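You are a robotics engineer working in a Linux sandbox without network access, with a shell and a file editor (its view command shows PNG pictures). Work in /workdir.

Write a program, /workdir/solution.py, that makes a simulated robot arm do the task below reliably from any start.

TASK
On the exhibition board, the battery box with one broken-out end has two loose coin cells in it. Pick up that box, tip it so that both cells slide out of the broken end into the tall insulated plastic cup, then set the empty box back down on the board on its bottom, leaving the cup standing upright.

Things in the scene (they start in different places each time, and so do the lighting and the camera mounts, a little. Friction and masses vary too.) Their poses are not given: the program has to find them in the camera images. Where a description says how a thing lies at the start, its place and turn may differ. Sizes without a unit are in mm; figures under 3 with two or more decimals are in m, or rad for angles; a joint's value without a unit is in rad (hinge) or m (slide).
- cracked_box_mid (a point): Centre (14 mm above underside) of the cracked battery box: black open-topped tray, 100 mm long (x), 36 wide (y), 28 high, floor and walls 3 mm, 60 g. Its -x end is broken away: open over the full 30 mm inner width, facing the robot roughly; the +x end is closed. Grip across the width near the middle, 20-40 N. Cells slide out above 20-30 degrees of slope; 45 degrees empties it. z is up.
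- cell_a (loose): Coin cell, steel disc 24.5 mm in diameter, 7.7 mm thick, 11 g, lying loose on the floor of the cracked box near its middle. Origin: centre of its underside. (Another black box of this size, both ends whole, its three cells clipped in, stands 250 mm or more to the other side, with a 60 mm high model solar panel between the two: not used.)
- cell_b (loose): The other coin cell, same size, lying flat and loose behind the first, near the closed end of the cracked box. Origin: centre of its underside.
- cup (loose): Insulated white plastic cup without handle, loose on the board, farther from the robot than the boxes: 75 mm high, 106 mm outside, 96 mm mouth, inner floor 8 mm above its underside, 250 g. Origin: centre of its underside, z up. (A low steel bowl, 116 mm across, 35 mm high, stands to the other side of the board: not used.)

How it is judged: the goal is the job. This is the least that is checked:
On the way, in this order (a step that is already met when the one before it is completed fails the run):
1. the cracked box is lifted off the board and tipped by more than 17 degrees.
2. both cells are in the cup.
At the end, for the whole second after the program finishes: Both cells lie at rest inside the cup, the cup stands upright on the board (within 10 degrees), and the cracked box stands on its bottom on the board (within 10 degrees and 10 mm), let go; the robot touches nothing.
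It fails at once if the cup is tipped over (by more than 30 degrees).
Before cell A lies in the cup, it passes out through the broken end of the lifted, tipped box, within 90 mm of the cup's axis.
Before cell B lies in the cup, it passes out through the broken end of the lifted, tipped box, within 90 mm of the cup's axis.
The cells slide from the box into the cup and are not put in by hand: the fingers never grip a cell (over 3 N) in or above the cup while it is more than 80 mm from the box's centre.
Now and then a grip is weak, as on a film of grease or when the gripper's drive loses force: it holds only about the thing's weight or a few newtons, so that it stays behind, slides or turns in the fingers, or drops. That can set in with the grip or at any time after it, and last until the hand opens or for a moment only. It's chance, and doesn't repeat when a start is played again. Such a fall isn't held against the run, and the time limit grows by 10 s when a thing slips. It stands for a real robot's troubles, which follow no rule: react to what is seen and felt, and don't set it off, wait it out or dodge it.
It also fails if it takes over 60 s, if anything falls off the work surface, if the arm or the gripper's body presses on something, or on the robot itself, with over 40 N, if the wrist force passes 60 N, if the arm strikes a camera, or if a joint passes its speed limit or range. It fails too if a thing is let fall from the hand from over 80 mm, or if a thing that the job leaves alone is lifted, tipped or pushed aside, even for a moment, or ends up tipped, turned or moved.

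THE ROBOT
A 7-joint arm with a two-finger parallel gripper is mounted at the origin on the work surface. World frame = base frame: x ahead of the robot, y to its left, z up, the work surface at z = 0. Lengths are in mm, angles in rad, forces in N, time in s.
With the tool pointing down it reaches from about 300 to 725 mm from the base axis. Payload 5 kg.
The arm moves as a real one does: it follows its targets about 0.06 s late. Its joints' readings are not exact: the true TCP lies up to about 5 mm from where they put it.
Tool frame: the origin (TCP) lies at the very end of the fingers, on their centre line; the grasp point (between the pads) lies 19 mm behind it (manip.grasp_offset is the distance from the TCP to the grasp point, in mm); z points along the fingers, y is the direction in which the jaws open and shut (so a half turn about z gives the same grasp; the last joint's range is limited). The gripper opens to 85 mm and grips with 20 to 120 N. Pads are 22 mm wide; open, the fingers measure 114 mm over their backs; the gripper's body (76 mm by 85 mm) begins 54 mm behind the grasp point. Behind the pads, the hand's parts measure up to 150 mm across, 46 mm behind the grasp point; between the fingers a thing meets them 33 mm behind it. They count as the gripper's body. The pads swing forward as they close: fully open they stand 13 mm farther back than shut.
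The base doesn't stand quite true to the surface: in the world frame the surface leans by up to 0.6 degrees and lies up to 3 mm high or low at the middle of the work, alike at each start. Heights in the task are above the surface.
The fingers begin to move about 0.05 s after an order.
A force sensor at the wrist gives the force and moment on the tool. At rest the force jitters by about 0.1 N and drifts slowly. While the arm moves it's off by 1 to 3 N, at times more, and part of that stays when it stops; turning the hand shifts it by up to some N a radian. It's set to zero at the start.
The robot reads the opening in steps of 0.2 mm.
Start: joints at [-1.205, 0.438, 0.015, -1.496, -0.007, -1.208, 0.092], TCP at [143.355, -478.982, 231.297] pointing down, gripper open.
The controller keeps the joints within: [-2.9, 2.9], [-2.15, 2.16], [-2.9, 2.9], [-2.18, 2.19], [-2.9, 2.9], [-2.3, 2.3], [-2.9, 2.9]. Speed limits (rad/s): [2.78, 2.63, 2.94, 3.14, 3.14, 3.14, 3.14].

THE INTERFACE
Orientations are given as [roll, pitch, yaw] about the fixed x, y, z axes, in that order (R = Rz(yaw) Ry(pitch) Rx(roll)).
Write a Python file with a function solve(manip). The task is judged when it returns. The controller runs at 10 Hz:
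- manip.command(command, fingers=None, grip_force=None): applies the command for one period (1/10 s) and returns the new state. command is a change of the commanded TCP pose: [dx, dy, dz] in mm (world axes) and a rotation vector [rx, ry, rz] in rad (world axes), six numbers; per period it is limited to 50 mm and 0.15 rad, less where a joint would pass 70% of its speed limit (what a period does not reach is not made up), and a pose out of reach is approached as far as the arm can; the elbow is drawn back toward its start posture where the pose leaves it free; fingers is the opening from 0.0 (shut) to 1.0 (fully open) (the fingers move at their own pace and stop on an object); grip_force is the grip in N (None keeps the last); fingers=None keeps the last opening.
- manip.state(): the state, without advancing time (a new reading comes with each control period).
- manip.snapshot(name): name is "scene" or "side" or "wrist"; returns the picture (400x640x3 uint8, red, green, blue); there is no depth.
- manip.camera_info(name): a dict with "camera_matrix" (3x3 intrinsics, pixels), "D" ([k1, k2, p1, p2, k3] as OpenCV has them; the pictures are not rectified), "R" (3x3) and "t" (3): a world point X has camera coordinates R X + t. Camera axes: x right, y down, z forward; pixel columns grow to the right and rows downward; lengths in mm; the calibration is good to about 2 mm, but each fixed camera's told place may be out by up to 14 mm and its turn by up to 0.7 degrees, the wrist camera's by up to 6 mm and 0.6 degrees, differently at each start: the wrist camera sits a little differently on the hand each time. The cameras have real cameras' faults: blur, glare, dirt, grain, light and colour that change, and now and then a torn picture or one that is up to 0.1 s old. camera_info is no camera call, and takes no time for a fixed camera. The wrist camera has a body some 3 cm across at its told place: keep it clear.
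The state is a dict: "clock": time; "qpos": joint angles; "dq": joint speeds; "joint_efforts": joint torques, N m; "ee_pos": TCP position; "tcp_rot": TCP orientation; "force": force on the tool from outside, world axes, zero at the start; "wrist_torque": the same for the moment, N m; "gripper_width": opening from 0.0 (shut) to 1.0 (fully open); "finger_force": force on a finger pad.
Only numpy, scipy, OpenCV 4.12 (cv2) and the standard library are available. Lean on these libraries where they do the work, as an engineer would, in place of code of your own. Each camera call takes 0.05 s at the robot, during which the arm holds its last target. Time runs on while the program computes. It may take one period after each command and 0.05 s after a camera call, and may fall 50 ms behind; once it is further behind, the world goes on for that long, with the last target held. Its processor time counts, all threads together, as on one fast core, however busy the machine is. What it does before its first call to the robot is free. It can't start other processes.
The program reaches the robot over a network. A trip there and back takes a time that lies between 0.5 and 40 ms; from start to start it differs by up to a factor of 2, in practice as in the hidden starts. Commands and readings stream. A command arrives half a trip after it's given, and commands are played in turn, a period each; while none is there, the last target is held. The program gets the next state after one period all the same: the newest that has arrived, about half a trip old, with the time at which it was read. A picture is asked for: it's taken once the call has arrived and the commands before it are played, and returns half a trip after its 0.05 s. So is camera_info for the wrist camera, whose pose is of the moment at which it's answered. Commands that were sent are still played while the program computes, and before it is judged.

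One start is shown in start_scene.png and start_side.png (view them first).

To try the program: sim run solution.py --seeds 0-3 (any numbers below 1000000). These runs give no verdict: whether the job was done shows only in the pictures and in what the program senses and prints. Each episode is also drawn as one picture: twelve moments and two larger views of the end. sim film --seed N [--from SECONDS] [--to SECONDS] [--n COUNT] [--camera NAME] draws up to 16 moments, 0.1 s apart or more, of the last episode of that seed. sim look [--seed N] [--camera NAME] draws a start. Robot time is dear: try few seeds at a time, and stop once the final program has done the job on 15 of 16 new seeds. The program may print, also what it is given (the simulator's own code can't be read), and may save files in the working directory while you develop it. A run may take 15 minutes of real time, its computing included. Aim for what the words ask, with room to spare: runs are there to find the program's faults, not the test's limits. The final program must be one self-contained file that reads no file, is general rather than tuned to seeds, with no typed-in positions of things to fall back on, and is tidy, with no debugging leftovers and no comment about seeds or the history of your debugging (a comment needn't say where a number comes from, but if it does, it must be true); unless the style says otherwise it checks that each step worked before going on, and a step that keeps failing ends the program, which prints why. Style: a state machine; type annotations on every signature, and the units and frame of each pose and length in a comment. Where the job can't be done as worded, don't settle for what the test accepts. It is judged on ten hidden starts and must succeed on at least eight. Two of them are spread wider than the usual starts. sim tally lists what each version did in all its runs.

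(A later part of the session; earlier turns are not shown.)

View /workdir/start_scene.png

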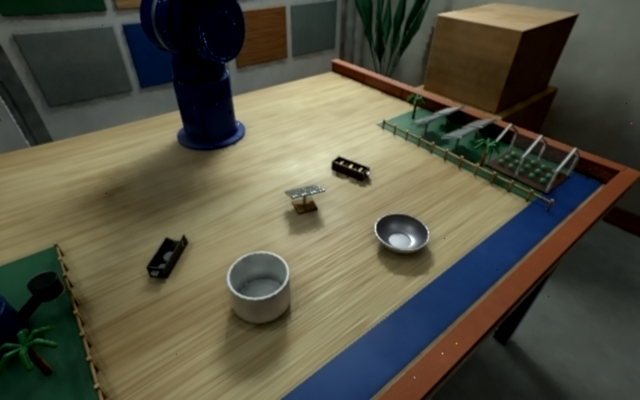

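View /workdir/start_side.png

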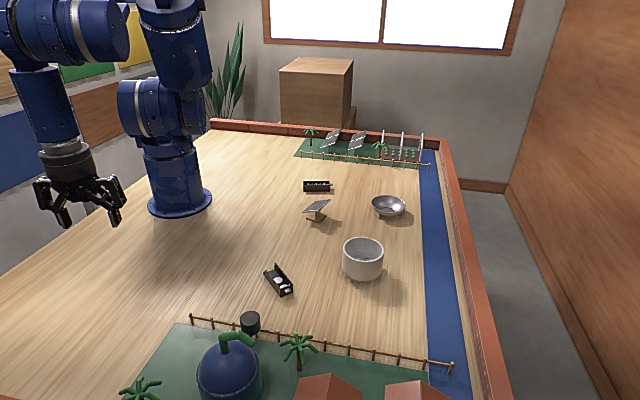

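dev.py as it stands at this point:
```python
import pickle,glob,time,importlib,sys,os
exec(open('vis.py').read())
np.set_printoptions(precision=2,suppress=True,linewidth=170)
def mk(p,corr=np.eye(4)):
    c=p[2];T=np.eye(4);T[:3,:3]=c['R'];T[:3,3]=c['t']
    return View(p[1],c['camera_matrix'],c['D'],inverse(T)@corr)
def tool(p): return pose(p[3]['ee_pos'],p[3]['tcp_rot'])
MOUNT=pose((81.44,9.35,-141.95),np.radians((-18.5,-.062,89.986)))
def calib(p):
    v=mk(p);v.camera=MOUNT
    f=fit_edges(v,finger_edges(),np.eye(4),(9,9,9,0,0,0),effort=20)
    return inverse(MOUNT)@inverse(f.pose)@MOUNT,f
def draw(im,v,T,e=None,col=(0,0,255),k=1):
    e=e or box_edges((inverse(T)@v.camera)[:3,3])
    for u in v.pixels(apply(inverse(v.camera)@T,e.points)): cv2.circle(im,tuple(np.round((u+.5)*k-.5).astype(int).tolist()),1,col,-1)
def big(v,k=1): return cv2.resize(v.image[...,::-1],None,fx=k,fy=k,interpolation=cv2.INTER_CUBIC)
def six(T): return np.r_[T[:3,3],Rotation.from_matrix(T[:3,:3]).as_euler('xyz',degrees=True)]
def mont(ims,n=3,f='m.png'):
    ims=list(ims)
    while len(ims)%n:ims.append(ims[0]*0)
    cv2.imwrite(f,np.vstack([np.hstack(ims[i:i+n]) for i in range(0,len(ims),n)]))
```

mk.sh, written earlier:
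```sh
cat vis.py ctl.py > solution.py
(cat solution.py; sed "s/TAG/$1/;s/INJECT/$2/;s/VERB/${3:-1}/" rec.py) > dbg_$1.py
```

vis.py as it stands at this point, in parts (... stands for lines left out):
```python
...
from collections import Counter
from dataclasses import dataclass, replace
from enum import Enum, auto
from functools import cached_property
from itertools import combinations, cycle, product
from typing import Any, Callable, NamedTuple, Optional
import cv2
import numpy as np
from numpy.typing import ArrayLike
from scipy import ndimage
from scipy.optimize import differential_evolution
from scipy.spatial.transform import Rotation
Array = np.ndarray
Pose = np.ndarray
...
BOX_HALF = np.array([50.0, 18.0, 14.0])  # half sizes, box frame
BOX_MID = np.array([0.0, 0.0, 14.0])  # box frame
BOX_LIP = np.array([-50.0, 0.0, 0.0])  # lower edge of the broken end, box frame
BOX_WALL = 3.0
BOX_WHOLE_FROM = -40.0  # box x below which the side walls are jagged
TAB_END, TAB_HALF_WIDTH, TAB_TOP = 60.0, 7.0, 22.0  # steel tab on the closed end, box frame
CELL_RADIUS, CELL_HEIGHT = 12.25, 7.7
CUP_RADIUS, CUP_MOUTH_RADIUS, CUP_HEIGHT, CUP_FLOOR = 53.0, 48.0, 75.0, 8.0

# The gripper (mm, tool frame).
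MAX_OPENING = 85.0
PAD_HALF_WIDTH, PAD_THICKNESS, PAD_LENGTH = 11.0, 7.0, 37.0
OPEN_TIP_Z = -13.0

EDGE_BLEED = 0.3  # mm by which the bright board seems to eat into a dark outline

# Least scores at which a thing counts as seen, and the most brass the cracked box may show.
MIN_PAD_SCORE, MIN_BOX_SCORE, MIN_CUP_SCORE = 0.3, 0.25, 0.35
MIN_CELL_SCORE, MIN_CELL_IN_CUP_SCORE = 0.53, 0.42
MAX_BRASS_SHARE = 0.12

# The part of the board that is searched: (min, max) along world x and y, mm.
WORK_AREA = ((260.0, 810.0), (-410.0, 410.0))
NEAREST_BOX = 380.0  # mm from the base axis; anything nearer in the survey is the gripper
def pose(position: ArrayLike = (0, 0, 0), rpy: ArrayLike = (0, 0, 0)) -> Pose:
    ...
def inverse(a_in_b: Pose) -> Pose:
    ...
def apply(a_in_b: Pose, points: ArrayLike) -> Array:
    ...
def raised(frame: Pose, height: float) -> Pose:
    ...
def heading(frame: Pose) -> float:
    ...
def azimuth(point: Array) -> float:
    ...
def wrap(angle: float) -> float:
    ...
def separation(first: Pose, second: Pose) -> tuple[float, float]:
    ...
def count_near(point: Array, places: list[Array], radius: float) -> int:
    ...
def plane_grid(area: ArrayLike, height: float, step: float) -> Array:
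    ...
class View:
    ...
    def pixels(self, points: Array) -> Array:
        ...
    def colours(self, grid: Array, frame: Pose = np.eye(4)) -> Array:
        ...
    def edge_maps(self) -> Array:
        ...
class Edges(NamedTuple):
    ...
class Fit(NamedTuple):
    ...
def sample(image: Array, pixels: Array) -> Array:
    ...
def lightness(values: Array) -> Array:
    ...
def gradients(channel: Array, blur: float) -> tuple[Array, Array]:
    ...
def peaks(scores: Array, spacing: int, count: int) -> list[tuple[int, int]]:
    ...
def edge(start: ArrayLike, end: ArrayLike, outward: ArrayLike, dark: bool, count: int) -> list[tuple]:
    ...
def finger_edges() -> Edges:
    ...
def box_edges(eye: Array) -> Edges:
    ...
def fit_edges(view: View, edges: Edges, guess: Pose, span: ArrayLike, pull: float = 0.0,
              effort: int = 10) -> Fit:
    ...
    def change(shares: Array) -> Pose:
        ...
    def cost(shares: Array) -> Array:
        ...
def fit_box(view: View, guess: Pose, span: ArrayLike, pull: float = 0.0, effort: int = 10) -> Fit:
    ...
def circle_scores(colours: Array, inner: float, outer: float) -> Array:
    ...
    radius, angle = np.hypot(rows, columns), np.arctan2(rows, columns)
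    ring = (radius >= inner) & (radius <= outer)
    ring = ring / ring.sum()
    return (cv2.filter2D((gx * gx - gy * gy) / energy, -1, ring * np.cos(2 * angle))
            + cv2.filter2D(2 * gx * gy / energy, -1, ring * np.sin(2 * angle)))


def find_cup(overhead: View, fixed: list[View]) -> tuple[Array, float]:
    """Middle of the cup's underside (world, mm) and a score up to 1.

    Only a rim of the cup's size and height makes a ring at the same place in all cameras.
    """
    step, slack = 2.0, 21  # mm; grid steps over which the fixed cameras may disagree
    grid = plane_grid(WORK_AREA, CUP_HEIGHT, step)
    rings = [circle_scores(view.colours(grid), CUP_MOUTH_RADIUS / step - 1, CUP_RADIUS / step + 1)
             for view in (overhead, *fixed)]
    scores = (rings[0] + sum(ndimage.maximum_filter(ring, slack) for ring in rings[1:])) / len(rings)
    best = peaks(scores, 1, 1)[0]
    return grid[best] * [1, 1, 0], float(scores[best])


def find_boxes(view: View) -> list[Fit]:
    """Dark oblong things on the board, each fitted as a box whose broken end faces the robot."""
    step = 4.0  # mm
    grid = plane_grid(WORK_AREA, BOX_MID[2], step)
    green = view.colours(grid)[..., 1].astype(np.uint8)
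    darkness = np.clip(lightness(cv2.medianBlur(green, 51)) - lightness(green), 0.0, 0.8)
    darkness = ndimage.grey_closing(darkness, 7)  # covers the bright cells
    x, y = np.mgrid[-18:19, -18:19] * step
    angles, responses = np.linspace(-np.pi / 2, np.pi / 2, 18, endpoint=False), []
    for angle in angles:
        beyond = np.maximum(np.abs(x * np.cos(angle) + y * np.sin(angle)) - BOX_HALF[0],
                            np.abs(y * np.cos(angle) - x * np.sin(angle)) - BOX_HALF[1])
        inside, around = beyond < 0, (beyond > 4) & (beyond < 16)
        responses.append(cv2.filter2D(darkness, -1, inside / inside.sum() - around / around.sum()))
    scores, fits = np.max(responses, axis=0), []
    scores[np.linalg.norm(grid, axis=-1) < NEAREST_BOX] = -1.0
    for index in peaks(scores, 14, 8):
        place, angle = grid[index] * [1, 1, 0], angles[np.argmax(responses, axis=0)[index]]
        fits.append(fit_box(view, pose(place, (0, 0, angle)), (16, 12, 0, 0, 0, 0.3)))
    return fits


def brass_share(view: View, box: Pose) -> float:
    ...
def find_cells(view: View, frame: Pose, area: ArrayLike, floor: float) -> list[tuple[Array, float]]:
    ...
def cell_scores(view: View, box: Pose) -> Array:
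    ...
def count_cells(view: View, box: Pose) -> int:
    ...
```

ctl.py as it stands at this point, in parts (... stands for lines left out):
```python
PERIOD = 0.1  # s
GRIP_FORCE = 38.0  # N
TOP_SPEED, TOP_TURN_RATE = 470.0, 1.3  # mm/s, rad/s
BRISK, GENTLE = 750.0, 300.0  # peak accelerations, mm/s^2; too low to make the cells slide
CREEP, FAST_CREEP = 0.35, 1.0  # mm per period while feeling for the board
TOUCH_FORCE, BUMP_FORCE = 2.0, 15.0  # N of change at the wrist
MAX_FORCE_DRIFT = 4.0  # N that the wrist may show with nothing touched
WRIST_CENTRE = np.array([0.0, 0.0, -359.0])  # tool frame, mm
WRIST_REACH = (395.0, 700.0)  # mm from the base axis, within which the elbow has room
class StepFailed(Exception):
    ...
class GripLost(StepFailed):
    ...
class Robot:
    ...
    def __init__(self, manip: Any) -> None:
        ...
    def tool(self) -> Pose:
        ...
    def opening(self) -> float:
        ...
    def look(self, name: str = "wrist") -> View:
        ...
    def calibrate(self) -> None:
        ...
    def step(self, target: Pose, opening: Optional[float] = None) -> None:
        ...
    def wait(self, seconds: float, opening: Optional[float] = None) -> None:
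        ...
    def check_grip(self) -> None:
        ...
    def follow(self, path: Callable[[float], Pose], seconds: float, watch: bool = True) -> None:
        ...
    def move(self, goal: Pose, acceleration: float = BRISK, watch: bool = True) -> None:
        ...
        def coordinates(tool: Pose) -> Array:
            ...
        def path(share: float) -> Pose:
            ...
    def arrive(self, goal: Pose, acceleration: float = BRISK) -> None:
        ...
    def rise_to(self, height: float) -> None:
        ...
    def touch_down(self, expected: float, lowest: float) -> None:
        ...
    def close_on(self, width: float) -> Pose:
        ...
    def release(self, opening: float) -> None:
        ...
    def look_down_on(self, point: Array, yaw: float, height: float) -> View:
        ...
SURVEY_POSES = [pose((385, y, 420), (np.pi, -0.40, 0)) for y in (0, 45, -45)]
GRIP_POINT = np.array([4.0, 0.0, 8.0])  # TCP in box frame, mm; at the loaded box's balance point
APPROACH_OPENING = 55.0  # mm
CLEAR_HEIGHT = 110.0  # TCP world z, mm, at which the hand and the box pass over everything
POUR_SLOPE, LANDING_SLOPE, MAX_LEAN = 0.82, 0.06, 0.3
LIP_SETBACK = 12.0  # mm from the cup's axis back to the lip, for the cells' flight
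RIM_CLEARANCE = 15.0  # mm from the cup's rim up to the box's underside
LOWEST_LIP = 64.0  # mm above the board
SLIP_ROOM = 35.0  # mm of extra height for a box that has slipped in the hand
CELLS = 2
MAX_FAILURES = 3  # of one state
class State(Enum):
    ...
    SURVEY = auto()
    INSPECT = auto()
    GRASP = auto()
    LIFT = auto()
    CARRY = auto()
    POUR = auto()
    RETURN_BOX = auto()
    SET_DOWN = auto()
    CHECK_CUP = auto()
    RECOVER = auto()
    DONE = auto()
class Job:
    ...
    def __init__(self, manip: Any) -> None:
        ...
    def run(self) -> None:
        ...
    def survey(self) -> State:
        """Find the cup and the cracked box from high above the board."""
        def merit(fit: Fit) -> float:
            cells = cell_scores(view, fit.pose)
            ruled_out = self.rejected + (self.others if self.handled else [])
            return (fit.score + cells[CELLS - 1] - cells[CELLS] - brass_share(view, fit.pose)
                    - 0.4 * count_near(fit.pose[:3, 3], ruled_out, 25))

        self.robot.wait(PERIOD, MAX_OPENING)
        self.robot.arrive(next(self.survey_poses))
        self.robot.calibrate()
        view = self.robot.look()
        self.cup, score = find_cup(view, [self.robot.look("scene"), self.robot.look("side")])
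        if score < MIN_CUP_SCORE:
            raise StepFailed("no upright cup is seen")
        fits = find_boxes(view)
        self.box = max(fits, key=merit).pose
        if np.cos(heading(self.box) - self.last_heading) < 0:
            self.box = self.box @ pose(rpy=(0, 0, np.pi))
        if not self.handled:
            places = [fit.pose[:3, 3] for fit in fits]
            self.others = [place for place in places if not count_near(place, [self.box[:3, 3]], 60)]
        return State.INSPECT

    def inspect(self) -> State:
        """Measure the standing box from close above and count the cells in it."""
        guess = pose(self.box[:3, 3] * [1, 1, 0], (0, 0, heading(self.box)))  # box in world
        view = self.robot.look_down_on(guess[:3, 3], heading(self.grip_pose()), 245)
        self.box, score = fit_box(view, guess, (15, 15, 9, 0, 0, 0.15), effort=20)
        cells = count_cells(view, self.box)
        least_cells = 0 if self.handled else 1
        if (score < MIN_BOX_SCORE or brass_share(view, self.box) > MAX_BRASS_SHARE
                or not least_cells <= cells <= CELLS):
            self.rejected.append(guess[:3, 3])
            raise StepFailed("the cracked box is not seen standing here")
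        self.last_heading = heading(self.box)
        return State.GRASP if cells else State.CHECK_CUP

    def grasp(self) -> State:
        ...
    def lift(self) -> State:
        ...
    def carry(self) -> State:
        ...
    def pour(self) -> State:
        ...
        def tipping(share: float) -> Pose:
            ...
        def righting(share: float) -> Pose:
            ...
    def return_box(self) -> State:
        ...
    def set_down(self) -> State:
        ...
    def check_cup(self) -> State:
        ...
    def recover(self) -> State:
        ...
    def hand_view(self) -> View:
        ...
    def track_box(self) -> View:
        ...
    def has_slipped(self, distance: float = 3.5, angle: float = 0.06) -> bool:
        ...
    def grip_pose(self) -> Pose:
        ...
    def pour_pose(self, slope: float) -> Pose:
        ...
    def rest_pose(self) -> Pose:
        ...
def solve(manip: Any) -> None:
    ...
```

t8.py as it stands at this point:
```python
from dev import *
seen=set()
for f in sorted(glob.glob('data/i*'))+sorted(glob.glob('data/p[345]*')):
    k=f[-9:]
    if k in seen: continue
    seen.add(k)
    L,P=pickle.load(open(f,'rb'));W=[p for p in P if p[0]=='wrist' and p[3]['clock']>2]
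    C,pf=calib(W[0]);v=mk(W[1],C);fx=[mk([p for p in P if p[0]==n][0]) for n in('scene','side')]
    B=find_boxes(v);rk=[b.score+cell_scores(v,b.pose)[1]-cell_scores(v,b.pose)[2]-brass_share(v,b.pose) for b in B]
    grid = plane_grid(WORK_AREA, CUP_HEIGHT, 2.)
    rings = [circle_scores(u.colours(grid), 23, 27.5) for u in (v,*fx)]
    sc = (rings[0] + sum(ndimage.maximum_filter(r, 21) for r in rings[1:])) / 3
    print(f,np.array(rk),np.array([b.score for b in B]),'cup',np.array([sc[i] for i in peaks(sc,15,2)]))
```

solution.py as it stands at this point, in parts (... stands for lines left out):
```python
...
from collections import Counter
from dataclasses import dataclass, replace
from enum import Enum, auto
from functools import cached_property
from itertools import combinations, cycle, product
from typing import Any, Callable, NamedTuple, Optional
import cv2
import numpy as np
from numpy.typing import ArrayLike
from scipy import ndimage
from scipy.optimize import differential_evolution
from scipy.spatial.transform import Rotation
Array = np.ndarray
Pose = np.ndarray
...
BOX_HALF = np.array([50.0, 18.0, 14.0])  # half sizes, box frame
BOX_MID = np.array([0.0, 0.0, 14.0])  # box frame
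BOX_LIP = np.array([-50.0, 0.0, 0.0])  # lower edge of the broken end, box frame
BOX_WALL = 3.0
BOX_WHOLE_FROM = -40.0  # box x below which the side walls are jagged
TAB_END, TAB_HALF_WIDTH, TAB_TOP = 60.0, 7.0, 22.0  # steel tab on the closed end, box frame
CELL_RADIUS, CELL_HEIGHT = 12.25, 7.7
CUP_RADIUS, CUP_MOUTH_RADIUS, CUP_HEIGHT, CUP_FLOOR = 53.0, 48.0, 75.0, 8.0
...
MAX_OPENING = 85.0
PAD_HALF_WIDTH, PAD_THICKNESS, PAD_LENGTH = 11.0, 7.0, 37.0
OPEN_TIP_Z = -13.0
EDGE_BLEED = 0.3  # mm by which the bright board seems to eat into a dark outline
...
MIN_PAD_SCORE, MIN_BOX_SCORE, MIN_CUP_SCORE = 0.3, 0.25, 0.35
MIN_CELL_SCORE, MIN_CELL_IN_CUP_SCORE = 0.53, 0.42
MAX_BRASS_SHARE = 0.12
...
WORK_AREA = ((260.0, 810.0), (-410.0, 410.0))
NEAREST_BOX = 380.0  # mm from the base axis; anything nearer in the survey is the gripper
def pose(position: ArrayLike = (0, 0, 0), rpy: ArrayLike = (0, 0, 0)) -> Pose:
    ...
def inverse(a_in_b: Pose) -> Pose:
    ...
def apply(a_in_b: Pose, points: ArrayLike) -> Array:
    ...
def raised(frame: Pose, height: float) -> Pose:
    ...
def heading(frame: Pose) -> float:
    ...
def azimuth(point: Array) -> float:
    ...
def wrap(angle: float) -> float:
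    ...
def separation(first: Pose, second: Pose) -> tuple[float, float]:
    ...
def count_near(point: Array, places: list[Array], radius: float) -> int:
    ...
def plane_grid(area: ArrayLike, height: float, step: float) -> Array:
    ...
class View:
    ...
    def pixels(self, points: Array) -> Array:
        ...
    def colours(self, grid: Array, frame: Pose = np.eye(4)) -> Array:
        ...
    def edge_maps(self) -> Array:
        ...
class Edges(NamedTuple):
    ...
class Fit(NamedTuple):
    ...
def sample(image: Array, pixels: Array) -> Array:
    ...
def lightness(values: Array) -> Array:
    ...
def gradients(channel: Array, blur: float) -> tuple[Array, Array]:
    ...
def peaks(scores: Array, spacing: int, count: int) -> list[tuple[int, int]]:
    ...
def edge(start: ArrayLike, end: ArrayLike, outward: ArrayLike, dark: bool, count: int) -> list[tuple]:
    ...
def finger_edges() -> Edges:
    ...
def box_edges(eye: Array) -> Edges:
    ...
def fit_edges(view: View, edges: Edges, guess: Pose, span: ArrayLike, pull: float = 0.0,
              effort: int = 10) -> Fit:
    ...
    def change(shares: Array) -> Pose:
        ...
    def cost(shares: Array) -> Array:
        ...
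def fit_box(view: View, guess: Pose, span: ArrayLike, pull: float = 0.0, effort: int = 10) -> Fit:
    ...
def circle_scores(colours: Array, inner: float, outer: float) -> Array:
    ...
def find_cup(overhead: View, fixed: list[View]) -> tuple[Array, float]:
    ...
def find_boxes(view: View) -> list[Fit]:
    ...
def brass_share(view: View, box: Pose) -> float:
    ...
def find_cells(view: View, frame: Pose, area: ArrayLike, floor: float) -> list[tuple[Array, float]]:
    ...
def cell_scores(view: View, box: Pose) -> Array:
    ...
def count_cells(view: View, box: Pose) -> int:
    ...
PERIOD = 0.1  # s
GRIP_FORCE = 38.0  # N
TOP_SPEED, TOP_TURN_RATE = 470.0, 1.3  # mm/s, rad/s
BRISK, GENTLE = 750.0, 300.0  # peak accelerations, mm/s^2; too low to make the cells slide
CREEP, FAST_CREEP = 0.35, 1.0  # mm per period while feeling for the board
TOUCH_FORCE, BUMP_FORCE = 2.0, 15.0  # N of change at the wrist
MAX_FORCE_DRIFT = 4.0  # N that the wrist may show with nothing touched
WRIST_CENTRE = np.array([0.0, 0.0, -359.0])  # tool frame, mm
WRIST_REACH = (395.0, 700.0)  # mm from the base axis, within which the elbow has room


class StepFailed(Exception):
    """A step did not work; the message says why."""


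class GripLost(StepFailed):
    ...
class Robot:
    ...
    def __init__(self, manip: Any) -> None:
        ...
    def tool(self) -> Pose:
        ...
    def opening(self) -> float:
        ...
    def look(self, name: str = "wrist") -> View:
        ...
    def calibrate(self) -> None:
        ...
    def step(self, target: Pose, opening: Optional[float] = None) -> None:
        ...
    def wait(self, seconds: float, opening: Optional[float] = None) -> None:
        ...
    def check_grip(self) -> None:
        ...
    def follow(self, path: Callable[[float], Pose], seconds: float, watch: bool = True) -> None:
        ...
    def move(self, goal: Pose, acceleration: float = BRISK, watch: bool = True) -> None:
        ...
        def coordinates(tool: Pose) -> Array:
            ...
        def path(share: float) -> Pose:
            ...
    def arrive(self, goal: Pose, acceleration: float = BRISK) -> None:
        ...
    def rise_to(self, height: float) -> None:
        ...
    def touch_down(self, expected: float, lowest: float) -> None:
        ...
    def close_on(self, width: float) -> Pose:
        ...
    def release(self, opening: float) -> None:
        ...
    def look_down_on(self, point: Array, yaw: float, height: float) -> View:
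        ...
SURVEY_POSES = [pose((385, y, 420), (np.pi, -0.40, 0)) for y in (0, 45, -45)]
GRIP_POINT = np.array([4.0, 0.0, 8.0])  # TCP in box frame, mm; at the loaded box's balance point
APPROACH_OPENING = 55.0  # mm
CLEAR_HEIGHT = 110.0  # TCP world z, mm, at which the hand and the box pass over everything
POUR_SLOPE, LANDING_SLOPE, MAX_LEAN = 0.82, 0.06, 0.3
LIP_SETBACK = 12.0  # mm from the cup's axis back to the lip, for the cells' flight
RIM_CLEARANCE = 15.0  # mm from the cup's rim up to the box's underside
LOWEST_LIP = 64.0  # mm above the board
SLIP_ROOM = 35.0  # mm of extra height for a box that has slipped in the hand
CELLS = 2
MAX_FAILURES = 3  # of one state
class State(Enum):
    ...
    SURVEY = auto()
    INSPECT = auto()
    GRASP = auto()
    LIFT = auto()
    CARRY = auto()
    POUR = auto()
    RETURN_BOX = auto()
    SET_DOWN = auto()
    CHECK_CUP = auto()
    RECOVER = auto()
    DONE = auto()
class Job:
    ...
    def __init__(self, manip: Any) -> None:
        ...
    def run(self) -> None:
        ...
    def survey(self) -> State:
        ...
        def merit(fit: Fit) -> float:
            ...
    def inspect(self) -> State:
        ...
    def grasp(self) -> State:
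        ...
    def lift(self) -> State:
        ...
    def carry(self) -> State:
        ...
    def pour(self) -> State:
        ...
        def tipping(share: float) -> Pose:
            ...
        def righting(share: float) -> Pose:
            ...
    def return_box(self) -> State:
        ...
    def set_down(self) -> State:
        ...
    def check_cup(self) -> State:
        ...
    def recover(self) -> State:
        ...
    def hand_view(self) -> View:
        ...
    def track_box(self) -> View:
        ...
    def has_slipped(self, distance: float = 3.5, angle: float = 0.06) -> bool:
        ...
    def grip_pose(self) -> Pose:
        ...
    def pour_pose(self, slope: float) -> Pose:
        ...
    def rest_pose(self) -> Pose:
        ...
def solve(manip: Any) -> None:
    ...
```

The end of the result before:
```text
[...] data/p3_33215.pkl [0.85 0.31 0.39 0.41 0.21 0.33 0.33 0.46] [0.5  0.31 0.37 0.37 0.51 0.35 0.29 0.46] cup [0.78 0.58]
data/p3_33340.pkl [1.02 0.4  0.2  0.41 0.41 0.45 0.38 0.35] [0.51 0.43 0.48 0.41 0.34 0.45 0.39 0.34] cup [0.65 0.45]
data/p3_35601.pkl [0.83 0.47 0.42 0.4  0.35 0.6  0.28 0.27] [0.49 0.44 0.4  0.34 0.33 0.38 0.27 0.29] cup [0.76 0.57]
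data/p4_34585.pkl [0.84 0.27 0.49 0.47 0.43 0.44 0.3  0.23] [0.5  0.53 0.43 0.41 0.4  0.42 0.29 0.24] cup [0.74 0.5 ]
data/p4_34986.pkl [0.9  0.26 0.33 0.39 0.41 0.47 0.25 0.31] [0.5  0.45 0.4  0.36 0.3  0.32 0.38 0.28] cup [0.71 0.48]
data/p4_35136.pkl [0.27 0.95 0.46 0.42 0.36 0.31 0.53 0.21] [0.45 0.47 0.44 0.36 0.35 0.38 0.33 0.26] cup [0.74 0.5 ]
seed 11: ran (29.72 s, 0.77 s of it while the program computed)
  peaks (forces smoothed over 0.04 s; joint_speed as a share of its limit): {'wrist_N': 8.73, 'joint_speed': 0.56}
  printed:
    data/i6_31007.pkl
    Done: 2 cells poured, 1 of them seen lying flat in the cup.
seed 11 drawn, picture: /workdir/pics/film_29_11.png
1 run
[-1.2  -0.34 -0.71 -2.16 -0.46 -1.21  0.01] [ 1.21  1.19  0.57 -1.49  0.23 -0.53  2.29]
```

```bash
cd /workdir; python3 - <<'E'
s=open('vis.py').read()
def rep(a,b):
    global s
    assert a in s,a
    s=s.replace(a,b)
def sec(a,b,new):
    global s
    i=s.index(a);j=s.index(b,i);s=s[:i]+new+s[j:]
sec("    Only a rim of the cup","def find_boxes",'''    A rim makes a ring at the same place in all cameras only when drawn at its true height.
    The bowl is much like the cup from above, so the choice must also leave a good bowl elsewhere.
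    """
    step, slack = 2.0, 21  # mm; grid steps over which the fixed cameras may disagree

    def rims(height: float, inner: float, outer: float) -> list[tuple[Array, float]]:
        grid = plane_grid(WORK_AREA, height, step)
        own, *others = (circle_scores(view.colours(grid), inner / step - 1, outer / step + 1)
                        for view in (overhead, *fixed))
        scores = np.mean([own, *(ndimage.maximum_filter(ring, slack) for ring in others)], axis=0)
        return [(grid[index] * [1, 1, 0], float(scores[index])) for index in peaks(scores, 40, 3)]

    cups = rims(CUP_HEIGHT, CUP_MOUTH_RADIUS, CUP_RADIUS)
    bowls = rims(BOWL_HEIGHT, BOWL_RADIUS - 4, BOWL_RADIUS)
    totals = [score + max(other for bowl, other in bowls if not count_near(bowl, [cup], 40))
              for cup, score in cups]
    return cups[int(np.argmax(totals))]


''')
rep("\n# The gripper","BOWL_RADIUS, BOWL_HEIGHT = 58.0, 35.0\n\n# The gripper")
rep("= 0.3, 0.25, 0.35","= 0.3, 0.3, 0.35")
open('vis.py','w').write(s)
s=open('ctl.py').read()
sec("            cells = cell_scores(view, fit","        self.robot.wait(PERIOD, MAX",'''            cells = cell_scores(view, fit.pose)
            pair = 0.0 if self.handled else cells[CELLS - 1] - cells[CELLS]  # two cells, no third
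            ruled_out = self.rejected + (self.others if self.handled else [])
            return (fit.score + pair - brass_share(view, fit.pose)
                    - 0.4 * count_near(fit.pose[:3, 3], ruled_out, 25))

''')
sec("        least_cells =","            self.rejected.app",'''        plausible = cells == CELLS or (score > MIN_BOX_SCORE and cells < CELLS
                                       and (cells > 0 or self.handled))
        if not plausible or brass_share(view, self.box) > MAX_BRASS_SHARE:
''')
open('ctl.py','w').write(s)
E
cat > t9.py <<'E'
import dev
from dev import *
src=open('vis.py').read();src=src[src.index('def find_cup'):src.index('def find_boxes')].replace('    return cups[','    print(np.array(totals),end=" ")\n    return cups[');exec(src)
seen=set()
for f in sorted(glob.glob('data/i*'))+sorted(glob.glob('data/p[345]*')):
    k=f[-9:]
    if k in seen: continue
    seen.add(k)
    L,P=pickle.load(open(f,'rb'));W=[p for p in P if p[0]=='wrist' and p[3]['clock']>2]
    C,pf=calib(W[0]);v=mk(W[1],C);fx=[mk([p for p in P if p[0]==n][0]) for n in('scene','side')]
    t=time.process_time();print(find_cup(v,fx)[0],find_cup(mk(W[-1],C),fx)[0],round(time.process_time()-t,2)/2)
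L,P=pickle.load(open('data/i6_31007.pkl','rb'))
for s in L:
    if s['qpos'][3]<-2.09:print(round(s['clock'],1),s['ee_pos'],s['qpos'])
E
python3 t9.py
```

```text
[1.32 0.94 0.87] [1.3  0.95 0.89] [630. 104.   0.] [632. 104.   0.] 0.125
[1.57 1.28 1.04] [1.43 1.28 1.02] [588. -40.   0.] [590. -44.   0.] 0.125
[1.49 1.2  0.92] [1.39 1.17 0.86] [ 624. -178.    0.] [ 626. -184.    0.] 0.12
[1.39 1.16 1.03] [1.24 1.02 0.82] [638. 260.   0.] [642. 260.   0.] 0.115
[1.39 0.94 0.88] [1.3  0.99 0.86] [580. -40.   0.] [584. -40.   0.] 0.115
[1.54 1.2  1.  ] [1.4  1.15 0.89] [ 650. -122.    0.] [ 654. -124.    0.] 0.115
[1.48 1.16 0.89] [1.31 1.01 0.84] [632. 166.   0.] [638. 166.   0.] 0.13
[1.15 0.9  0.75] [1.14 0.99 0.76] [664. -62.   0.] [668. -66.   0.] 0.12
[1.44 1.14 0.92] [1.43 1.3  0.92] [ 672. -158.    0.] [ 676. -162.    0.] 0.12
[1.48 1.24 0.99] [1.41 1.27 0.98] [636. 190.   0.] [640. 192.   0.] 0.115
[1.44 1.18 1.01] [1.19 0.96 0.8 ] [540. 254.   0.] [546. 258.   0.] 0.115
[1.32 0.95 0.83] [1.23 0.88 0.79] [604. -18.   0.] [608. -20.   0.] 0.125
4.5 [393.24 212.05 234.65] [ 0.23  0.04  0.56 -2.11 -0.3  -0.85  1.08]
4.6 [375.08 244.7  202.52] [ 0.33  0.11  0.57 -2.13 -0.36 -0.81  1.23]
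4.7 [353.28 273.8  172.64] [ 0.43  0.18  0.55 -2.15 -0.41 -0.77  1.36]
4.8 [333.05 292.56 146.48] [ 0.55  0.24  0.48 -2.16 -0.44 -0.72  1.46]
4.9 [316.49 302.77 125.15] [ 0.66  0.3   0.4  -2.16 -0.46 -0.68  1.52]
5.0 [303.3  308.88 109.09] [ 0.75  0.34  0.33 -2.16 -0.46 -0.65  1.56]
5.1 [294.52 312.35  98.49] [ 0.81  0.36  0.28 -2.16 -0.46 -0.62  1.57]
5.2 [288.34 312.8   91.98] [ 0.85  0.38  0.25 -2.16 -0.45 -0.61  1.58]
5.3 [285.89 312.01  89.66] [ 0.87  0.39  0.23 -2.15 -0.43 -0.6   1.58]
5.4 [287.04 312.52  90.71] [ 0.88  0.39  0.21 -2.15 -0.42 -0.6   1.57]
5.5 [288.19 312.59  91.75] [ 0.89  0.39  0.2  -2.14 -0.41 -0.6   1.56]
5.6 [288.15 312.06  91.64] [ 0.9   0.39  0.18 -2.14 -0.4  -0.6   1.55]
5.8 [287.07 311.73  90.76] [ 0.91  0.4   0.17 -2.13 -0.39 -0.59  1.54]
5.9 [286.49 312.4   90.75] [ 0.92  0.4   0.16 -2.13 -0.38 -0.59  1.53]
6.0 [288.36 311.9   90.14] [ 0.92  0.41  0.14 -2.12 -0.37 -0.59  1.5 ]
6.1 [292.72 310.13  87.41] [ 0.9   0.42  0.14 -2.11 -0.34 -0.59  1.44]
```

```bash
cd /workdir; sed -i 's/(395.0, 700.0)/(412.0, 700.0)/' ctl.py; sh mk.sh p5 None 0; sed -n '1,60p;355,900p' solution.py
```

```text
unused ['solve'] long []
"""Pour the two coin cells from the cracked battery box into the cup.

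Units: lengths in mm, angles in rad, forces in N, times in s, unless stated otherwise.
Frames:
  world   the robot's base: x ahead, y left, z up, the board near z = 0
  tool    origin at the TCP, z along the fingers, y across the jaws
  box     origin in the middle of the underside, x toward the closed end, z up
  camera  x right, y down, z forward
A Pose is a 4x4 matrix (translation in mm); "a in b" maps a's coordinates to b's.
"""

from collections import Counter
from dataclasses import dataclass, replace
from enum import Enum, auto
from functools import cached_property
from itertools import combinations, cycle, product
from typing import Any, Callable, NamedTuple, Optional

import cv2
import numpy as np
from numpy.typing import ArrayLike
from scipy import ndimage
from scipy.optimize import differential_evolution
from scipy.spatial.transform import Rotation

Array = np.ndarray
Pose = np.ndarray

# The things (mm).
BOX_HALF = np.array([50.0, 18.0, 14.0])  # half sizes, box frame
BOX_MID = np.array([0.0, 0.0, 14.0])  # box frame
BOX_LIP = np.array([-50.0, 0.0, 0.0])  # lower edge of the broken end, box frame
BOX_WALL = 3.0
BOX_WHOLE_FROM = -40.0  # box x below which the side walls are jagged
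TAB_END, TAB_HALF_WIDTH, TAB_TOP = 60.0, 7.0, 22.0  # steel tab on the closed end, box frame
CELL_RADIUS, CELL_HEIGHT = 12.25, 7.7
CUP_RADIUS, CUP_MOUTH_RADIUS, CUP_HEIGHT, CUP_FLOOR = 53.0, 48.0, 75.0, 8.0
BOWL_RADIUS, BOWL_HEIGHT = 58.0, 35.0

# The gripper (mm, tool frame).
MAX_OPENING = 85.0
PAD_HALF_WIDTH, PAD_THICKNESS, PAD_LENGTH = 11.0, 7.0, 37.0
OPEN_TIP_Z = -13.0

EDGE_BLEED = 0.3  # mm by which the bright board seems to eat into a dark outline

# Least scores at which a thing counts as seen, and the most brass the cracked box may show.
MIN_PAD_SCORE, MIN_BOX_SCORE, MIN_CUP_SCORE = 0.3, 0.3, 0.35
MIN_CELL_SCORE, MIN_CELL_IN_CUP_SCORE = 0.53, 0.42
MAX_BRASS_SHARE = 0.12

# The part of the board that is searched: (min, max) along world x and y, mm.
WORK_AREA = ((260.0, 810.0), (-410.0, 410.0))
NEAREST_BOX = 380.0  # mm from the base axis; anything nearer in the survey is the gripper


# ---------------------------------------------------------------- geometry

def pose(position: ArrayLike = (0, 0, 0), rpy: ArrayLike = (0, 0, 0)) -> Pose:
    """Pose, or stack of poses, from position (mm) and roll, pitch, yaw in the parent frame."""

def find_cells(view: View, frame: Pose, area: ArrayLike, floor: float) -> list[tuple[Array, float]]:
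    """The likeliest cells lying flat in an area of a frame (given in world), best first.

    area is ((x0, x1), (y0, y1)) and floor the height lain on, mm in that frame.
    Each cell is the middle of its underside (world, mm) with a score up to 1.
    """
    step, border = 0.8, 20  # mm; grid steps
    grid = plane_grid(np.add(area, (-border * step, border * step)), floor + CELL_HEIGHT, step)
    scores = circle_scores(view.colours(grid, frame), CELL_RADIUS / step - 1.5, CELL_RADIUS / step + 1)
    grid, scores = (values[border:-border, border:-border] for values in (grid, scores))
    return [(apply(frame, grid[index] - [0, 0, CELL_HEIGHT]), float(scores[index]))
            for index in peaks(scores, round(CELL_RADIUS / step), 4)]


def cell_scores(view: View, box: Pose) -> Array:
    """Scores of the likeliest cells on the floor of a box (box in world), best first."""
    return np.array([score for _, score in find_cells(view, box, ((-50, 38), (-4, 4)), BOX_WALL)])


def count_cells(view: View, box: Pose) -> int:
    """Number of cells seen in a box (box in world)."""
    return int(np.count_nonzero(cell_scores(view, box) > MIN_CELL_SCORE))


# ---------------------------------------------------------------- robot

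PERIOD = 0.1  # s
GRIP_FORCE = 38.0  # N
TOP_SPEED, TOP_TURN_RATE = 470.0, 1.3  # mm/s, rad/s
BRISK, GENTLE = 750.0, 300.0  # peak accelerations, mm/s^2; too low to make the cells slide
CREEP, FAST_CREEP = 0.35, 1.0  # mm per period while feeling for the board
TOUCH_FORCE, BUMP_FORCE = 2.0, 15.0  # N of change at the wrist
MAX_FORCE_DRIFT = 4.0  # N that the wrist may show with nothing touched
WRIST_CENTRE = np.array([0.0, 0.0, -359.0])  # tool frame, mm
WRIST_REACH = (412.0, 700.0)  # mm from the base axis, within which the elbow has room


class StepFailed(Exception):
    """A step did not work; the message says why."""


class GripLost(StepFailed):
    """The box has left the fingers."""


class Robot:
    """Smooth, watched motion and calibrated pictures on top of the manip interface."""

    def __init__(self, manip: Any) -> None:
        self.manip = manip
        self.state = manip.state()
        self.target = self.tool  # commanded tool in world
        self.held_width: Optional[float] = None  # mm between the pads while they hold a thing
        self.correction = np.eye(4)  # true wrist camera in the told one
        self.mount = inverse(self.tool) @ self.look().camera  # wrist camera in tool

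    @property
    def tool(self) -> Pose:
        """Measured tool in world."""
        return pose(self.state["ee_pos"], self.state["tcp_rot"])

    @property
    def opening(self) -> float:
        """Gap between the pads, mm."""
        return self.state["gripper_width"] * MAX_OPENING

    def look(self, name: str = "wrist") -> View:
        """Take a picture."""
        image, info = self.manip.snapshot(name), self.manip.camera_info(name)
        world_in_camera = np.eye(4)
        world_in_camera[:3, :3], world_in_camera[:3, 3] = info["R"], info["t"]
        camera = inverse(world_in_camera) @ (self.correction if name == "wrist" else np.eye(4))
        return View(image, np.asarray(info["camera_matrix"]), np.ravel(info["D"]), camera)

    def calibrate(self) -> None:
        """Correct the wrist camera's place from where it sees the fully open pads."""
        told = self.mount @ inverse(self.correction)  # camera in tool
        view = replace(self.look(), camera=told)
        pads = fit_edges(view, finger_edges(), np.eye(4), (10, 10, 10, 0, 0, 0), effort=20)
        if pads.score < MIN_PAD_SCORE:
            raise StepFailed("the wrist camera does not show the finger pads")
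        self.mount = inverse(pads.pose) @ told
        self.correction = inverse(told) @ self.mount

    def step(self, target: Pose, opening: Optional[float] = None) -> None:
        """Command a target (tool in world), and an opening (mm) if given, for one period."""
        shift = target[:3, 3] - self.target[:3, 3]
        turn = Rotation.from_matrix(target[:3, :3] @ self.target[:3, :3].T).as_rotvec()
        fingers = None if opening is None else opening / MAX_OPENING
        self.state = self.manip.command(np.r_[shift, turn], fingers=fingers, grip_force=GRIP_FORCE)
        self.target = target

    def wait(self, seconds: float, opening: Optional[float] = None) -> None:
        """Hold still, moving the fingers to an opening (mm) if given."""
        for _ in range(round(seconds / PERIOD)):
            self.step(self.target, opening)

    def check_grip(self) -> None:
        """Fail if the fingers have closed past the thing that they held."""
        if self.held_width is not None and self.opening < self.held_width - 4:
            self.held_width = None
            raise GripLost("the box slipped out of the fingers")

    def follow(self, path: Callable[[float], Pose], seconds: float, watch: bool = True) -> None:
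        """Run along a path (tool in world, from 0 to 1) with least jerk; back off from a bump."""
        trail = [self.target] * 3  # tool in world
        forces = [self.state["force"]] * 3
        for u in np.linspace(0, 1, int(np.ceil(seconds / PERIOD)) + 1)[1:]:
            self.step(path(u ** 3 * (10 - 15 * u + 6 * u * u)))
            if watch and np.linalg.norm(self.state["force"] - forces[-3]) > BUMP_FORCE:
                for earlier in trail[:-4:-1]:
                    self.step(earlier)
                raise StepFailed("the hand or the box bumped into something")
            self.check_grip()
            trail.append(self.target)
            forces.append(self.state["force"])

    def move(self, goal: Pose, acceleration: float = BRISK, watch: bool = True) -> None:
        """Move to goal (tool in world), turning the way that the last joint allows.

        The way is straight, except that long climbs and descents bow outward to spare the elbow.
        """
        def coordinates(tool: Pose) -> Array:
            roll, pitch, yaw = Rotation.from_matrix(tool[:3, :3]).as_euler("xyz")
            ahead = azimuth(tool[:3, 3])
            return np.r_[tool[:3, 3], roll % (2 * np.pi), pitch, ahead + wrap(yaw - ahead)]

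        def path(share: float) -> Pose:
            position, rpy = np.split(start + share * change, 2)
            position[:2] *= 1 + 4 * share * (1 - share) * bow / np.linalg.norm(position[:2])
            return pose(position, rpy)

        start = coordinates(self.target)
        change = coordinates(goal) - start
        bow = 70.0 if abs(change[2]) > 220 else 0.0  # mm
        length, angle = np.linalg.norm(change[:3]), np.linalg.norm(change[3:])
        sweep = max(length, 250 * angle)  # mm; a turn about the TCP swings the wrist
        self.follow(path, max(0.4, np.sqrt(5.8 * sweep / acceleration), 1.9 * length / TOP_SPEED,
                              1.9 * angle / TOP_TURN_RATE), watch)

    def arrive(self, goal: Pose, acceleration: float = BRISK) -> None:
        """Move to goal (tool in world), let the arm settle and check that it got there."""
        for _ in range(2):
            self.move(goal, acceleration)
            self.wait(0.3)
            distance, angle = separation(self.tool, goal)
            if distance < 6 and angle < 0.03:
                return
            self.target = self.tool  # the controller has dropped a part of the motion
        raise StepFailed(f"the arm stops {distance:.0f} mm and {angle:.2f} rad short of its goal")

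    def rise_to(self, height: float) -> None:
        """Raise the TCP to at least a height (world z, mm), away from whatever it presses on."""
        if self.target[2, 3] < height:
            self.move(raised(self.target, height - self.target[2, 3]), watch=False)

    def touch_down(self, expected: float, lowest: float) -> None:
        """Creep down to a contact near expected, but not below lowest (TCP world z, mm)."""
        unloaded = min(self.state["force"][2], MAX_FORCE_DRIFT)
        while self.state["force"][2] < unloaded + TOUCH_FORCE and self.tool[2, 3] > lowest:
            if self.target[2, 3] < lowest - 6:
                raise StepFailed("the arm does not follow downward")
            far = self.target[2, 3] > expected + 5
            self.step(raised(self.target, -FAST_CREEP if far else -CREEP))
            self.check_grip()

    def close_on(self, width: float) -> Pose:
        """Grip a thing width mm wide; returns tool in world as the pads met it."""
        self.wait(0.2, width + 4)
        for _ in range(5):
            self.step(raised(self.target, 0.4), 0.0)  # gives way as the pads swing forward
            if self.state["finger_force"] > GRIP_FORCE / 4:
                break
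        met = self.tool
        self.wait(0.2)
        if abs(self.opening - width) > 4 or self.state["finger_force"] < GRIP_FORCE / 2:
            felt = f"{self.opening:.0f} mm, {self.state['finger_force']:.0f} N"
            self.release(width + 20)
            raise StepFailed(f"no firm grip on a thing {width:.0f} mm wide ({felt})")
        self.held_width = self.opening
        return met

    def release(self, opening: float) -> None:
        """Let go, opening the fingers to opening mm."""
        self.held_width = None
        self.wait(0.4, opening)

    def look_down_on(self, point: Array, yaw: float, height: float) -> View:
        """Picture from a height (world z, mm) above a point (world, mm), as far as reach allows."""
        goal = pose(rpy=(np.pi, -0.16, yaw))  # tool in world
        goal[:3, 3] = [point[0], point[1], height] - (goal @ self.mount)[:3, 3]
        wrist = apply(goal, WRIST_CENTRE)[:2]
        reach = np.linalg.norm(wrist)
        goal[:2, 3] += wrist * (np.clip(reach, *WRIST_REACH) / reach - 1)
        self.arrive(goal)
        return self.look()


# ---------------------------------------------------------------- the job

# Tool in world, mm. Each shows the whole work area; a repeated survey takes the next one.
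SURVEY_POSES = [pose((385, y, 420), (np.pi, -0.40, 0)) for y in (0, 45, -45)]
GRIP_POINT = np.array([4.0, 0.0, 8.0])  # TCP in box frame, mm; at the loaded box's balance point
APPROACH_OPENING = 55.0  # mm
CLEAR_HEIGHT = 110.0  # TCP world z, mm, at which the hand and the box pass over everything
POUR_SLOPE, LANDING_SLOPE, MAX_LEAN = 0.82, 0.06, 0.3
LIP_SETBACK = 12.0  # mm from the cup's axis back to the lip, for the cells' flight
RIM_CLEARANCE = 15.0  # mm from the cup's rim up to the box's underside
LOWEST_LIP = 64.0  # mm above the board
SLIP_ROOM = 35.0  # mm of extra height for a box that has slipped in the hand
CELLS = 2
MAX_FAILURES = 3  # of one state


class State(Enum):
    """The steps of the job; each is carried out by the Job method of the same name."""

    SURVEY = auto()
    INSPECT = auto()
    GRASP = auto()
    LIFT = auto()
    CARRY = auto()
    POUR = auto()
    RETURN_BOX = auto()
    SET_DOWN = auto()
    CHECK_CUP = auto()
    RECOVER = auto()
    DONE = auto()


class Job:
    """State machine: each state checks its own result and names the next, or raises StepFailed."""

    def __init__(self, manip: Any) -> None:
        self.robot = Robot(manip)
        self.cup = np.zeros(3)  # middle of the cup's underside, world, mm; set by SURVEY
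        self.box = np.eye(4)  # box in world where it last stood; set by SURVEY
        self.in_hand = np.eye(4)  # box in tool as last seen; set by GRASP
        self.as_gripped = np.eye(4)  # box in tool when the fingers closed
        self.last_heading = 0.0  # box in world; at first its broken end roughly faces the robot
        self.others: list[Array] = []  # the other dark things on the board, world, mm
        self.rejected: list[Array] = []  # things that a close look ruled out, world, mm
        self.survey_poses = cycle(SURVEY_POSES)
        self.handled = False  # whether the fingers have closed on the box yet
        self.loaded = 0  # cells seen in the box just before it is tipped
        self.poured = 0  # cells that have left the box over the cup

    def run(self) -> None:
        """Go through the states until the job is done or one of them keeps failing."""
        state, failures, giving_up = State.SURVEY, Counter(), False
        while state is not State.DONE and not (giving_up and self.robot.held_width is None):
            try:
                state = getattr(self, state.name.lower())()
            except StepFailed as reason:
                print(f"{self.robot.state['clock']:.1f} s, {state.name}: {reason}")
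                if giving_up:
                    return
                if isinstance(reason, GripLost):
                    self.last_heading = heading(self.robot.tool @ self.as_gripped)
                failures[state] += 1
                giving_up = failures[state] >= MAX_FAILURES  # a held box is still put down
                if giving_up:
                    print(f"Giving up: {state.name} failed {MAX_FAILURES} times.")
                state = State.RECOVER

    def survey(self) -> State:
        """Find the cup and the cracked box from high above the board."""
        def merit(fit: Fit) -> float:
            cells = cell_scores(view, fit.pose)
            pair = 0.0 if self.handled else cells[CELLS - 1] - cells[CELLS]  # two cells, no third
            ruled_out = self.rejected + (self.others if self.handled else [])
            return (fit.score + pair - brass_share(view, fit.pose)
                    - 0.4 * count_near(fit.pose[:3, 3], ruled_out, 25))

        self.robot.wait(PERIOD, MAX_OPENING)
        self.robot.arrive(next(self.survey_poses))
        self.robot.calibrate()
        view = self.robot.look()
        self.cup, score = find_cup(view, [self.robot.look("scene"), self.robot.look("side")])
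        if score < MIN_CUP_SCORE:
            raise StepFailed("no upright cup is seen")
        fits = find_boxes(view)
        self.box = max(fits, key=merit).pose
        if np.cos(heading(self.box) - self.last_heading) < 0:
            self.box = self.box @ pose(rpy=(0, 0, np.pi))
        if not self.handled:
            places = [fit.pose[:3, 3] for fit in fits]
            self.others = [place for place in places if not count_near(place, [self.box[:3, 3]], 60)]
        return State.INSPECT

    def inspect(self) -> State:
        """Measure the standing box from close above and count the cells in it."""
        guess = pose(self.box[:3, 3] * [1, 1, 0], (0, 0, heading(self.box)))  # box in world
        view = self.robot.look_down_on(guess[:3, 3], heading(self.grip_pose()), 245)
        self.box, score = fit_box(view, guess, (15, 15, 9, 0, 0, 0.15), effort=20)
        cells = count_cells(view, self.box)
        plausible = cells == CELLS or (score > MIN_BOX_SCORE and cells < CELLS
                                       and (cells > 0 or self.handled))
        if not plausible or brass_share(view, self.box) > MAX_BRASS_SHARE:
            self.rejected.append(guess[:3, 3])
            raise StepFailed("the cracked box is not seen standing here")
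        self.last_heading = heading(self.box)
        return State.GRASP if cells else State.CHECK_CUP

    def grasp(self) -> State:
        """Grip the box across its width and see how it sits in the hand."""
        robot, goal = self.robot, self.grip_pose()
        robot.wait(PERIOD, APPROACH_OPENING)
        robot.move(raised(goal, 55))
        robot.arrive(goal, GENTLE)
        self.handled = True
        met = robot.close_on(2 * BOX_HALF[1])  # tool in world
        planned = inverse(goal) @ self.box  # box in tool
        self.in_hand = fit_box(self.hand_view(), planned, (4, 1.5, 4, 0, 0, 0)).pose
        self.as_gripped, self.box = self.in_hand, met @ self.in_hand
        return State.LIFT

    def lift(self) -> State:
        """Raise the box, checking that it comes along."""
        for height in (self.robot.target[2, 3] + 15, CLEAR_HEIGHT):
            self.robot.rise_to(height)
            self.track_box()
            if self.has_slipped():
                raise StepFailed("the box slips in the fingers")
        return State.CARRY

    def carry(self) -> State:
        """Bring the broken end over the cup."""
        self.robot.arrive(self.pour_pose(0.0) @ inverse(self.in_hand))
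        self.loaded = min(CELLS, count_cells(self.track_box(), self.in_hand))
        if self.has_slipped(distance=12, angle=0.35):
            raise StepFailed("the box has slipped too far to pour from")
        return State.POUR

    def pour(self) -> State:
        """Tip the box over the cup, bring it level again and check that it is empty."""
        def tipping(share: float) -> Pose:
            return self.pour_pose(POUR_SLOPE * share) @ hold

        def righting(share: float) -> Pose:
            return raised(tipping(1 - share), room)

        robot, hold = self.robot, inverse(self.in_hand)  # tool in box
        if self.has_slipped():
            robot.move(tipping(0))
        robot.follow(tipping, 2.8)
        robot.wait(0.2)
        self.track_box()
        room = SLIP_ROOM * self.has_slipped()
        robot.rise_to(robot.target[2, 3] + room)
        robot.follow(righting, 1.6)
        left = count_cells(self.track_box(), self.in_hand)
        self.poured += max(0, self.loaded - left)
        if left:
            raise StepFailed("a cell is still in the box")
        return State.RETURN_BOX

    def return_box(self) -> State:
        """Carry the box back over the place where it stood."""
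        goal = self.box @ inverse(self.as_gripped)  # tool in world
        goal[2, 3] = CLEAR_HEIGHT
        if self.has_slipped():
            goal[2, 3] += SLIP_ROOM
            self.robot.rise_to(goal[2, 3])
        self.robot.move(goal)
        return State.SET_DOWN

    def set_down(self) -> State:
        """Lower the box onto the board, let go and withdraw; INSPECT checks how it stands."""
        robot = self.robot
        self.track_box()
        rest = self.rest_pose()
        margin = 16.0 if self.has_slipped() else 4.0  # mm above the board, where creeping starts
        robot.arrive(raised(rest, margin), GENTLE)
        # A weak grip gives way unfelt, but the box is down once the hand is below where it took it.
        taken_at = (self.box @ inverse(self.as_gripped))[2, 3]  # TCP world z, mm
        robot.touch_down(rest[2, 3], max(taken_at - 2, rest[2, 3] - 10))
        robot.release(APPROACH_OPENING)
        robot.rise_to(CLEAR_HEIGHT)
        robot.wait(PERIOD, MAX_OPENING)
        return State.INSPECT

    def check_cup(self) -> State:
        """Look into the cup and around it, and say how the job ended."""
        view = self.robot.look_down_on(self.cup, azimuth(self.cup), 285)
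        cup, score = find_cup(view, [self.robot.look("scene"), self.robot.look("side")])
        if score < MIN_CUP_SCORE:
            raise StepFailed("no upright cup is seen")
        inside = find_cells(view, pose(cup), ((-42, 42), (-42, 42)), CUP_FLOOR)
        flat = sum(score > MIN_CELL_IN_CUP_SCORE for _, score in inside[:CELLS])
        known = [cup, self.box[:3, 3], *self.others]
        spilt = any(score > MIN_CELL_SCORE and not count_near(place, known, 60)
                    for place, score in find_cells(view, pose(cup), ((-130, 130), (-200, 200)), 0))
        if flat < CELLS and (spilt or self.poured < CELLS):
            print("Giving up: the box is empty, but a cell seems to have missed the cup.")
        else:
            print(f"Done: {self.poured} cells poured, {flat} of them seen lying flat in the cup.")
        return State.DONE

    def recover(self) -> State:
        """After a failed step: put down a box that is still held, or else look for it afresh."""
        held = self.robot.held_width is not None
        if held and count_near(self.robot.target[:3, 3], [self.box[:3, 3]], 20):
            return State.SET_DOWN
        self.robot.rise_to(CLEAR_HEIGHT + SLIP_ROOM)
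        return State.RETURN_BOX if held else State.SURVEY

    def hand_view(self) -> View:
        """A wrist picture with the tool frame standing in for the world."""
        return replace(self.robot.look(), camera=self.robot.mount)

    def track_box(self) -> View:
        """Update how the box sits between the pads; returns the picture (tool frame)."""
        self.robot.check_grip()
        view = self.hand_view()
        before = self.in_hand
        self.in_hand = fit_box(view, before, (18, 0, 22, 0, 0.7, 0), pull=0.1, effort=20).pose
        if separation(before, self.in_hand)[0] > 2:
            self.in_hand = fit_box(view, self.in_hand, (12, 0, 15, 0, 0.5, 0), effort=30).pose
        return view

    def has_slipped(self, distance: float = 3.5, angle: float = 0.06) -> bool:
        """Whether the box has moved in the hand by more than distance (mm) or angle."""
        moved, turned = separation(self.as_gripped, self.in_hand)
        return moved > distance or turned > angle

    def grip_pose(self) -> Pose:
        """Tool in world for gripping the standing box, half turned if the wrist needs that."""
        backward = abs(wrap(heading(self.box) - azimuth(self.box[:3, 3]))) > 2.1
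        return self.box @ pose(GRIP_POINT, (np.pi, 0, np.pi * backward))

    def pour_pose(self, slope: float) -> Pose:
        """Box in world at a slope, with its lip as low in the cup as is safe.

        The box lies nearly square to the arm, which keeps the wrist bent.
        At a far cup the hand also leans toward the robot to stay within reach.
        """
        ahead = azimuth(self.cup)
        turn = np.copysign(1.4, wrap(heading(self.grip_pose()) - ahead)) + heading(self.as_gripped)
        lean = np.interp(np.linalg.norm(self.cup), (675, 750), (0.0, 0.2))
        to_rim = np.sqrt(CUP_MOUTH_RADIUS ** 2 - BOX_HALF[1] ** 2) - LIP_SETBACK  # mm
        height = max(LOWEST_LIP, CUP_HEIGHT + RIM_CLEARANCE - to_rim * np.tan(slope))
        height += np.interp(slope, (0, 0.25), (15, 0))  # arrives and leaves with more room
        height += BOX_HALF[1] * lean
        lip = (pose(self.cup + [0, 0, height], (0, -lean, ahead)) @ pose(rpy=(0, 0, turn))
               @ pose((LIP_SETBACK, 0, 0), (0, -slope, 0)))
        return lip @ pose(-BOX_LIP)

    def rest_pose(self) -> Pose:
        """Tool in world at which the held box first meets the board.

        It lands on one end and pivots between the pads, as a flat landing is too stiff.
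        A box that has turned in the hand is levelled only as far as the hand has room to lean.
        """
        turned = Rotation.from_matrix((inverse(self.as_gripped) @ self.in_hand)[:3, :3]).as_rotvec()[1]
        slope = np.copysign(max(LANDING_SLOPE, abs(turned) - MAX_LEAN), turned + MAX_LEAN)
        landing = pose((0, 0, BOX_HALF[0] * abs(np.sin(slope))), (0, slope, 0))  # in the standing box
        return self.box @ landing @ inverse(self.in_hand)


def solve(manip: Any) -> None:
    """Entry point."""
    Job(manip).run()
```

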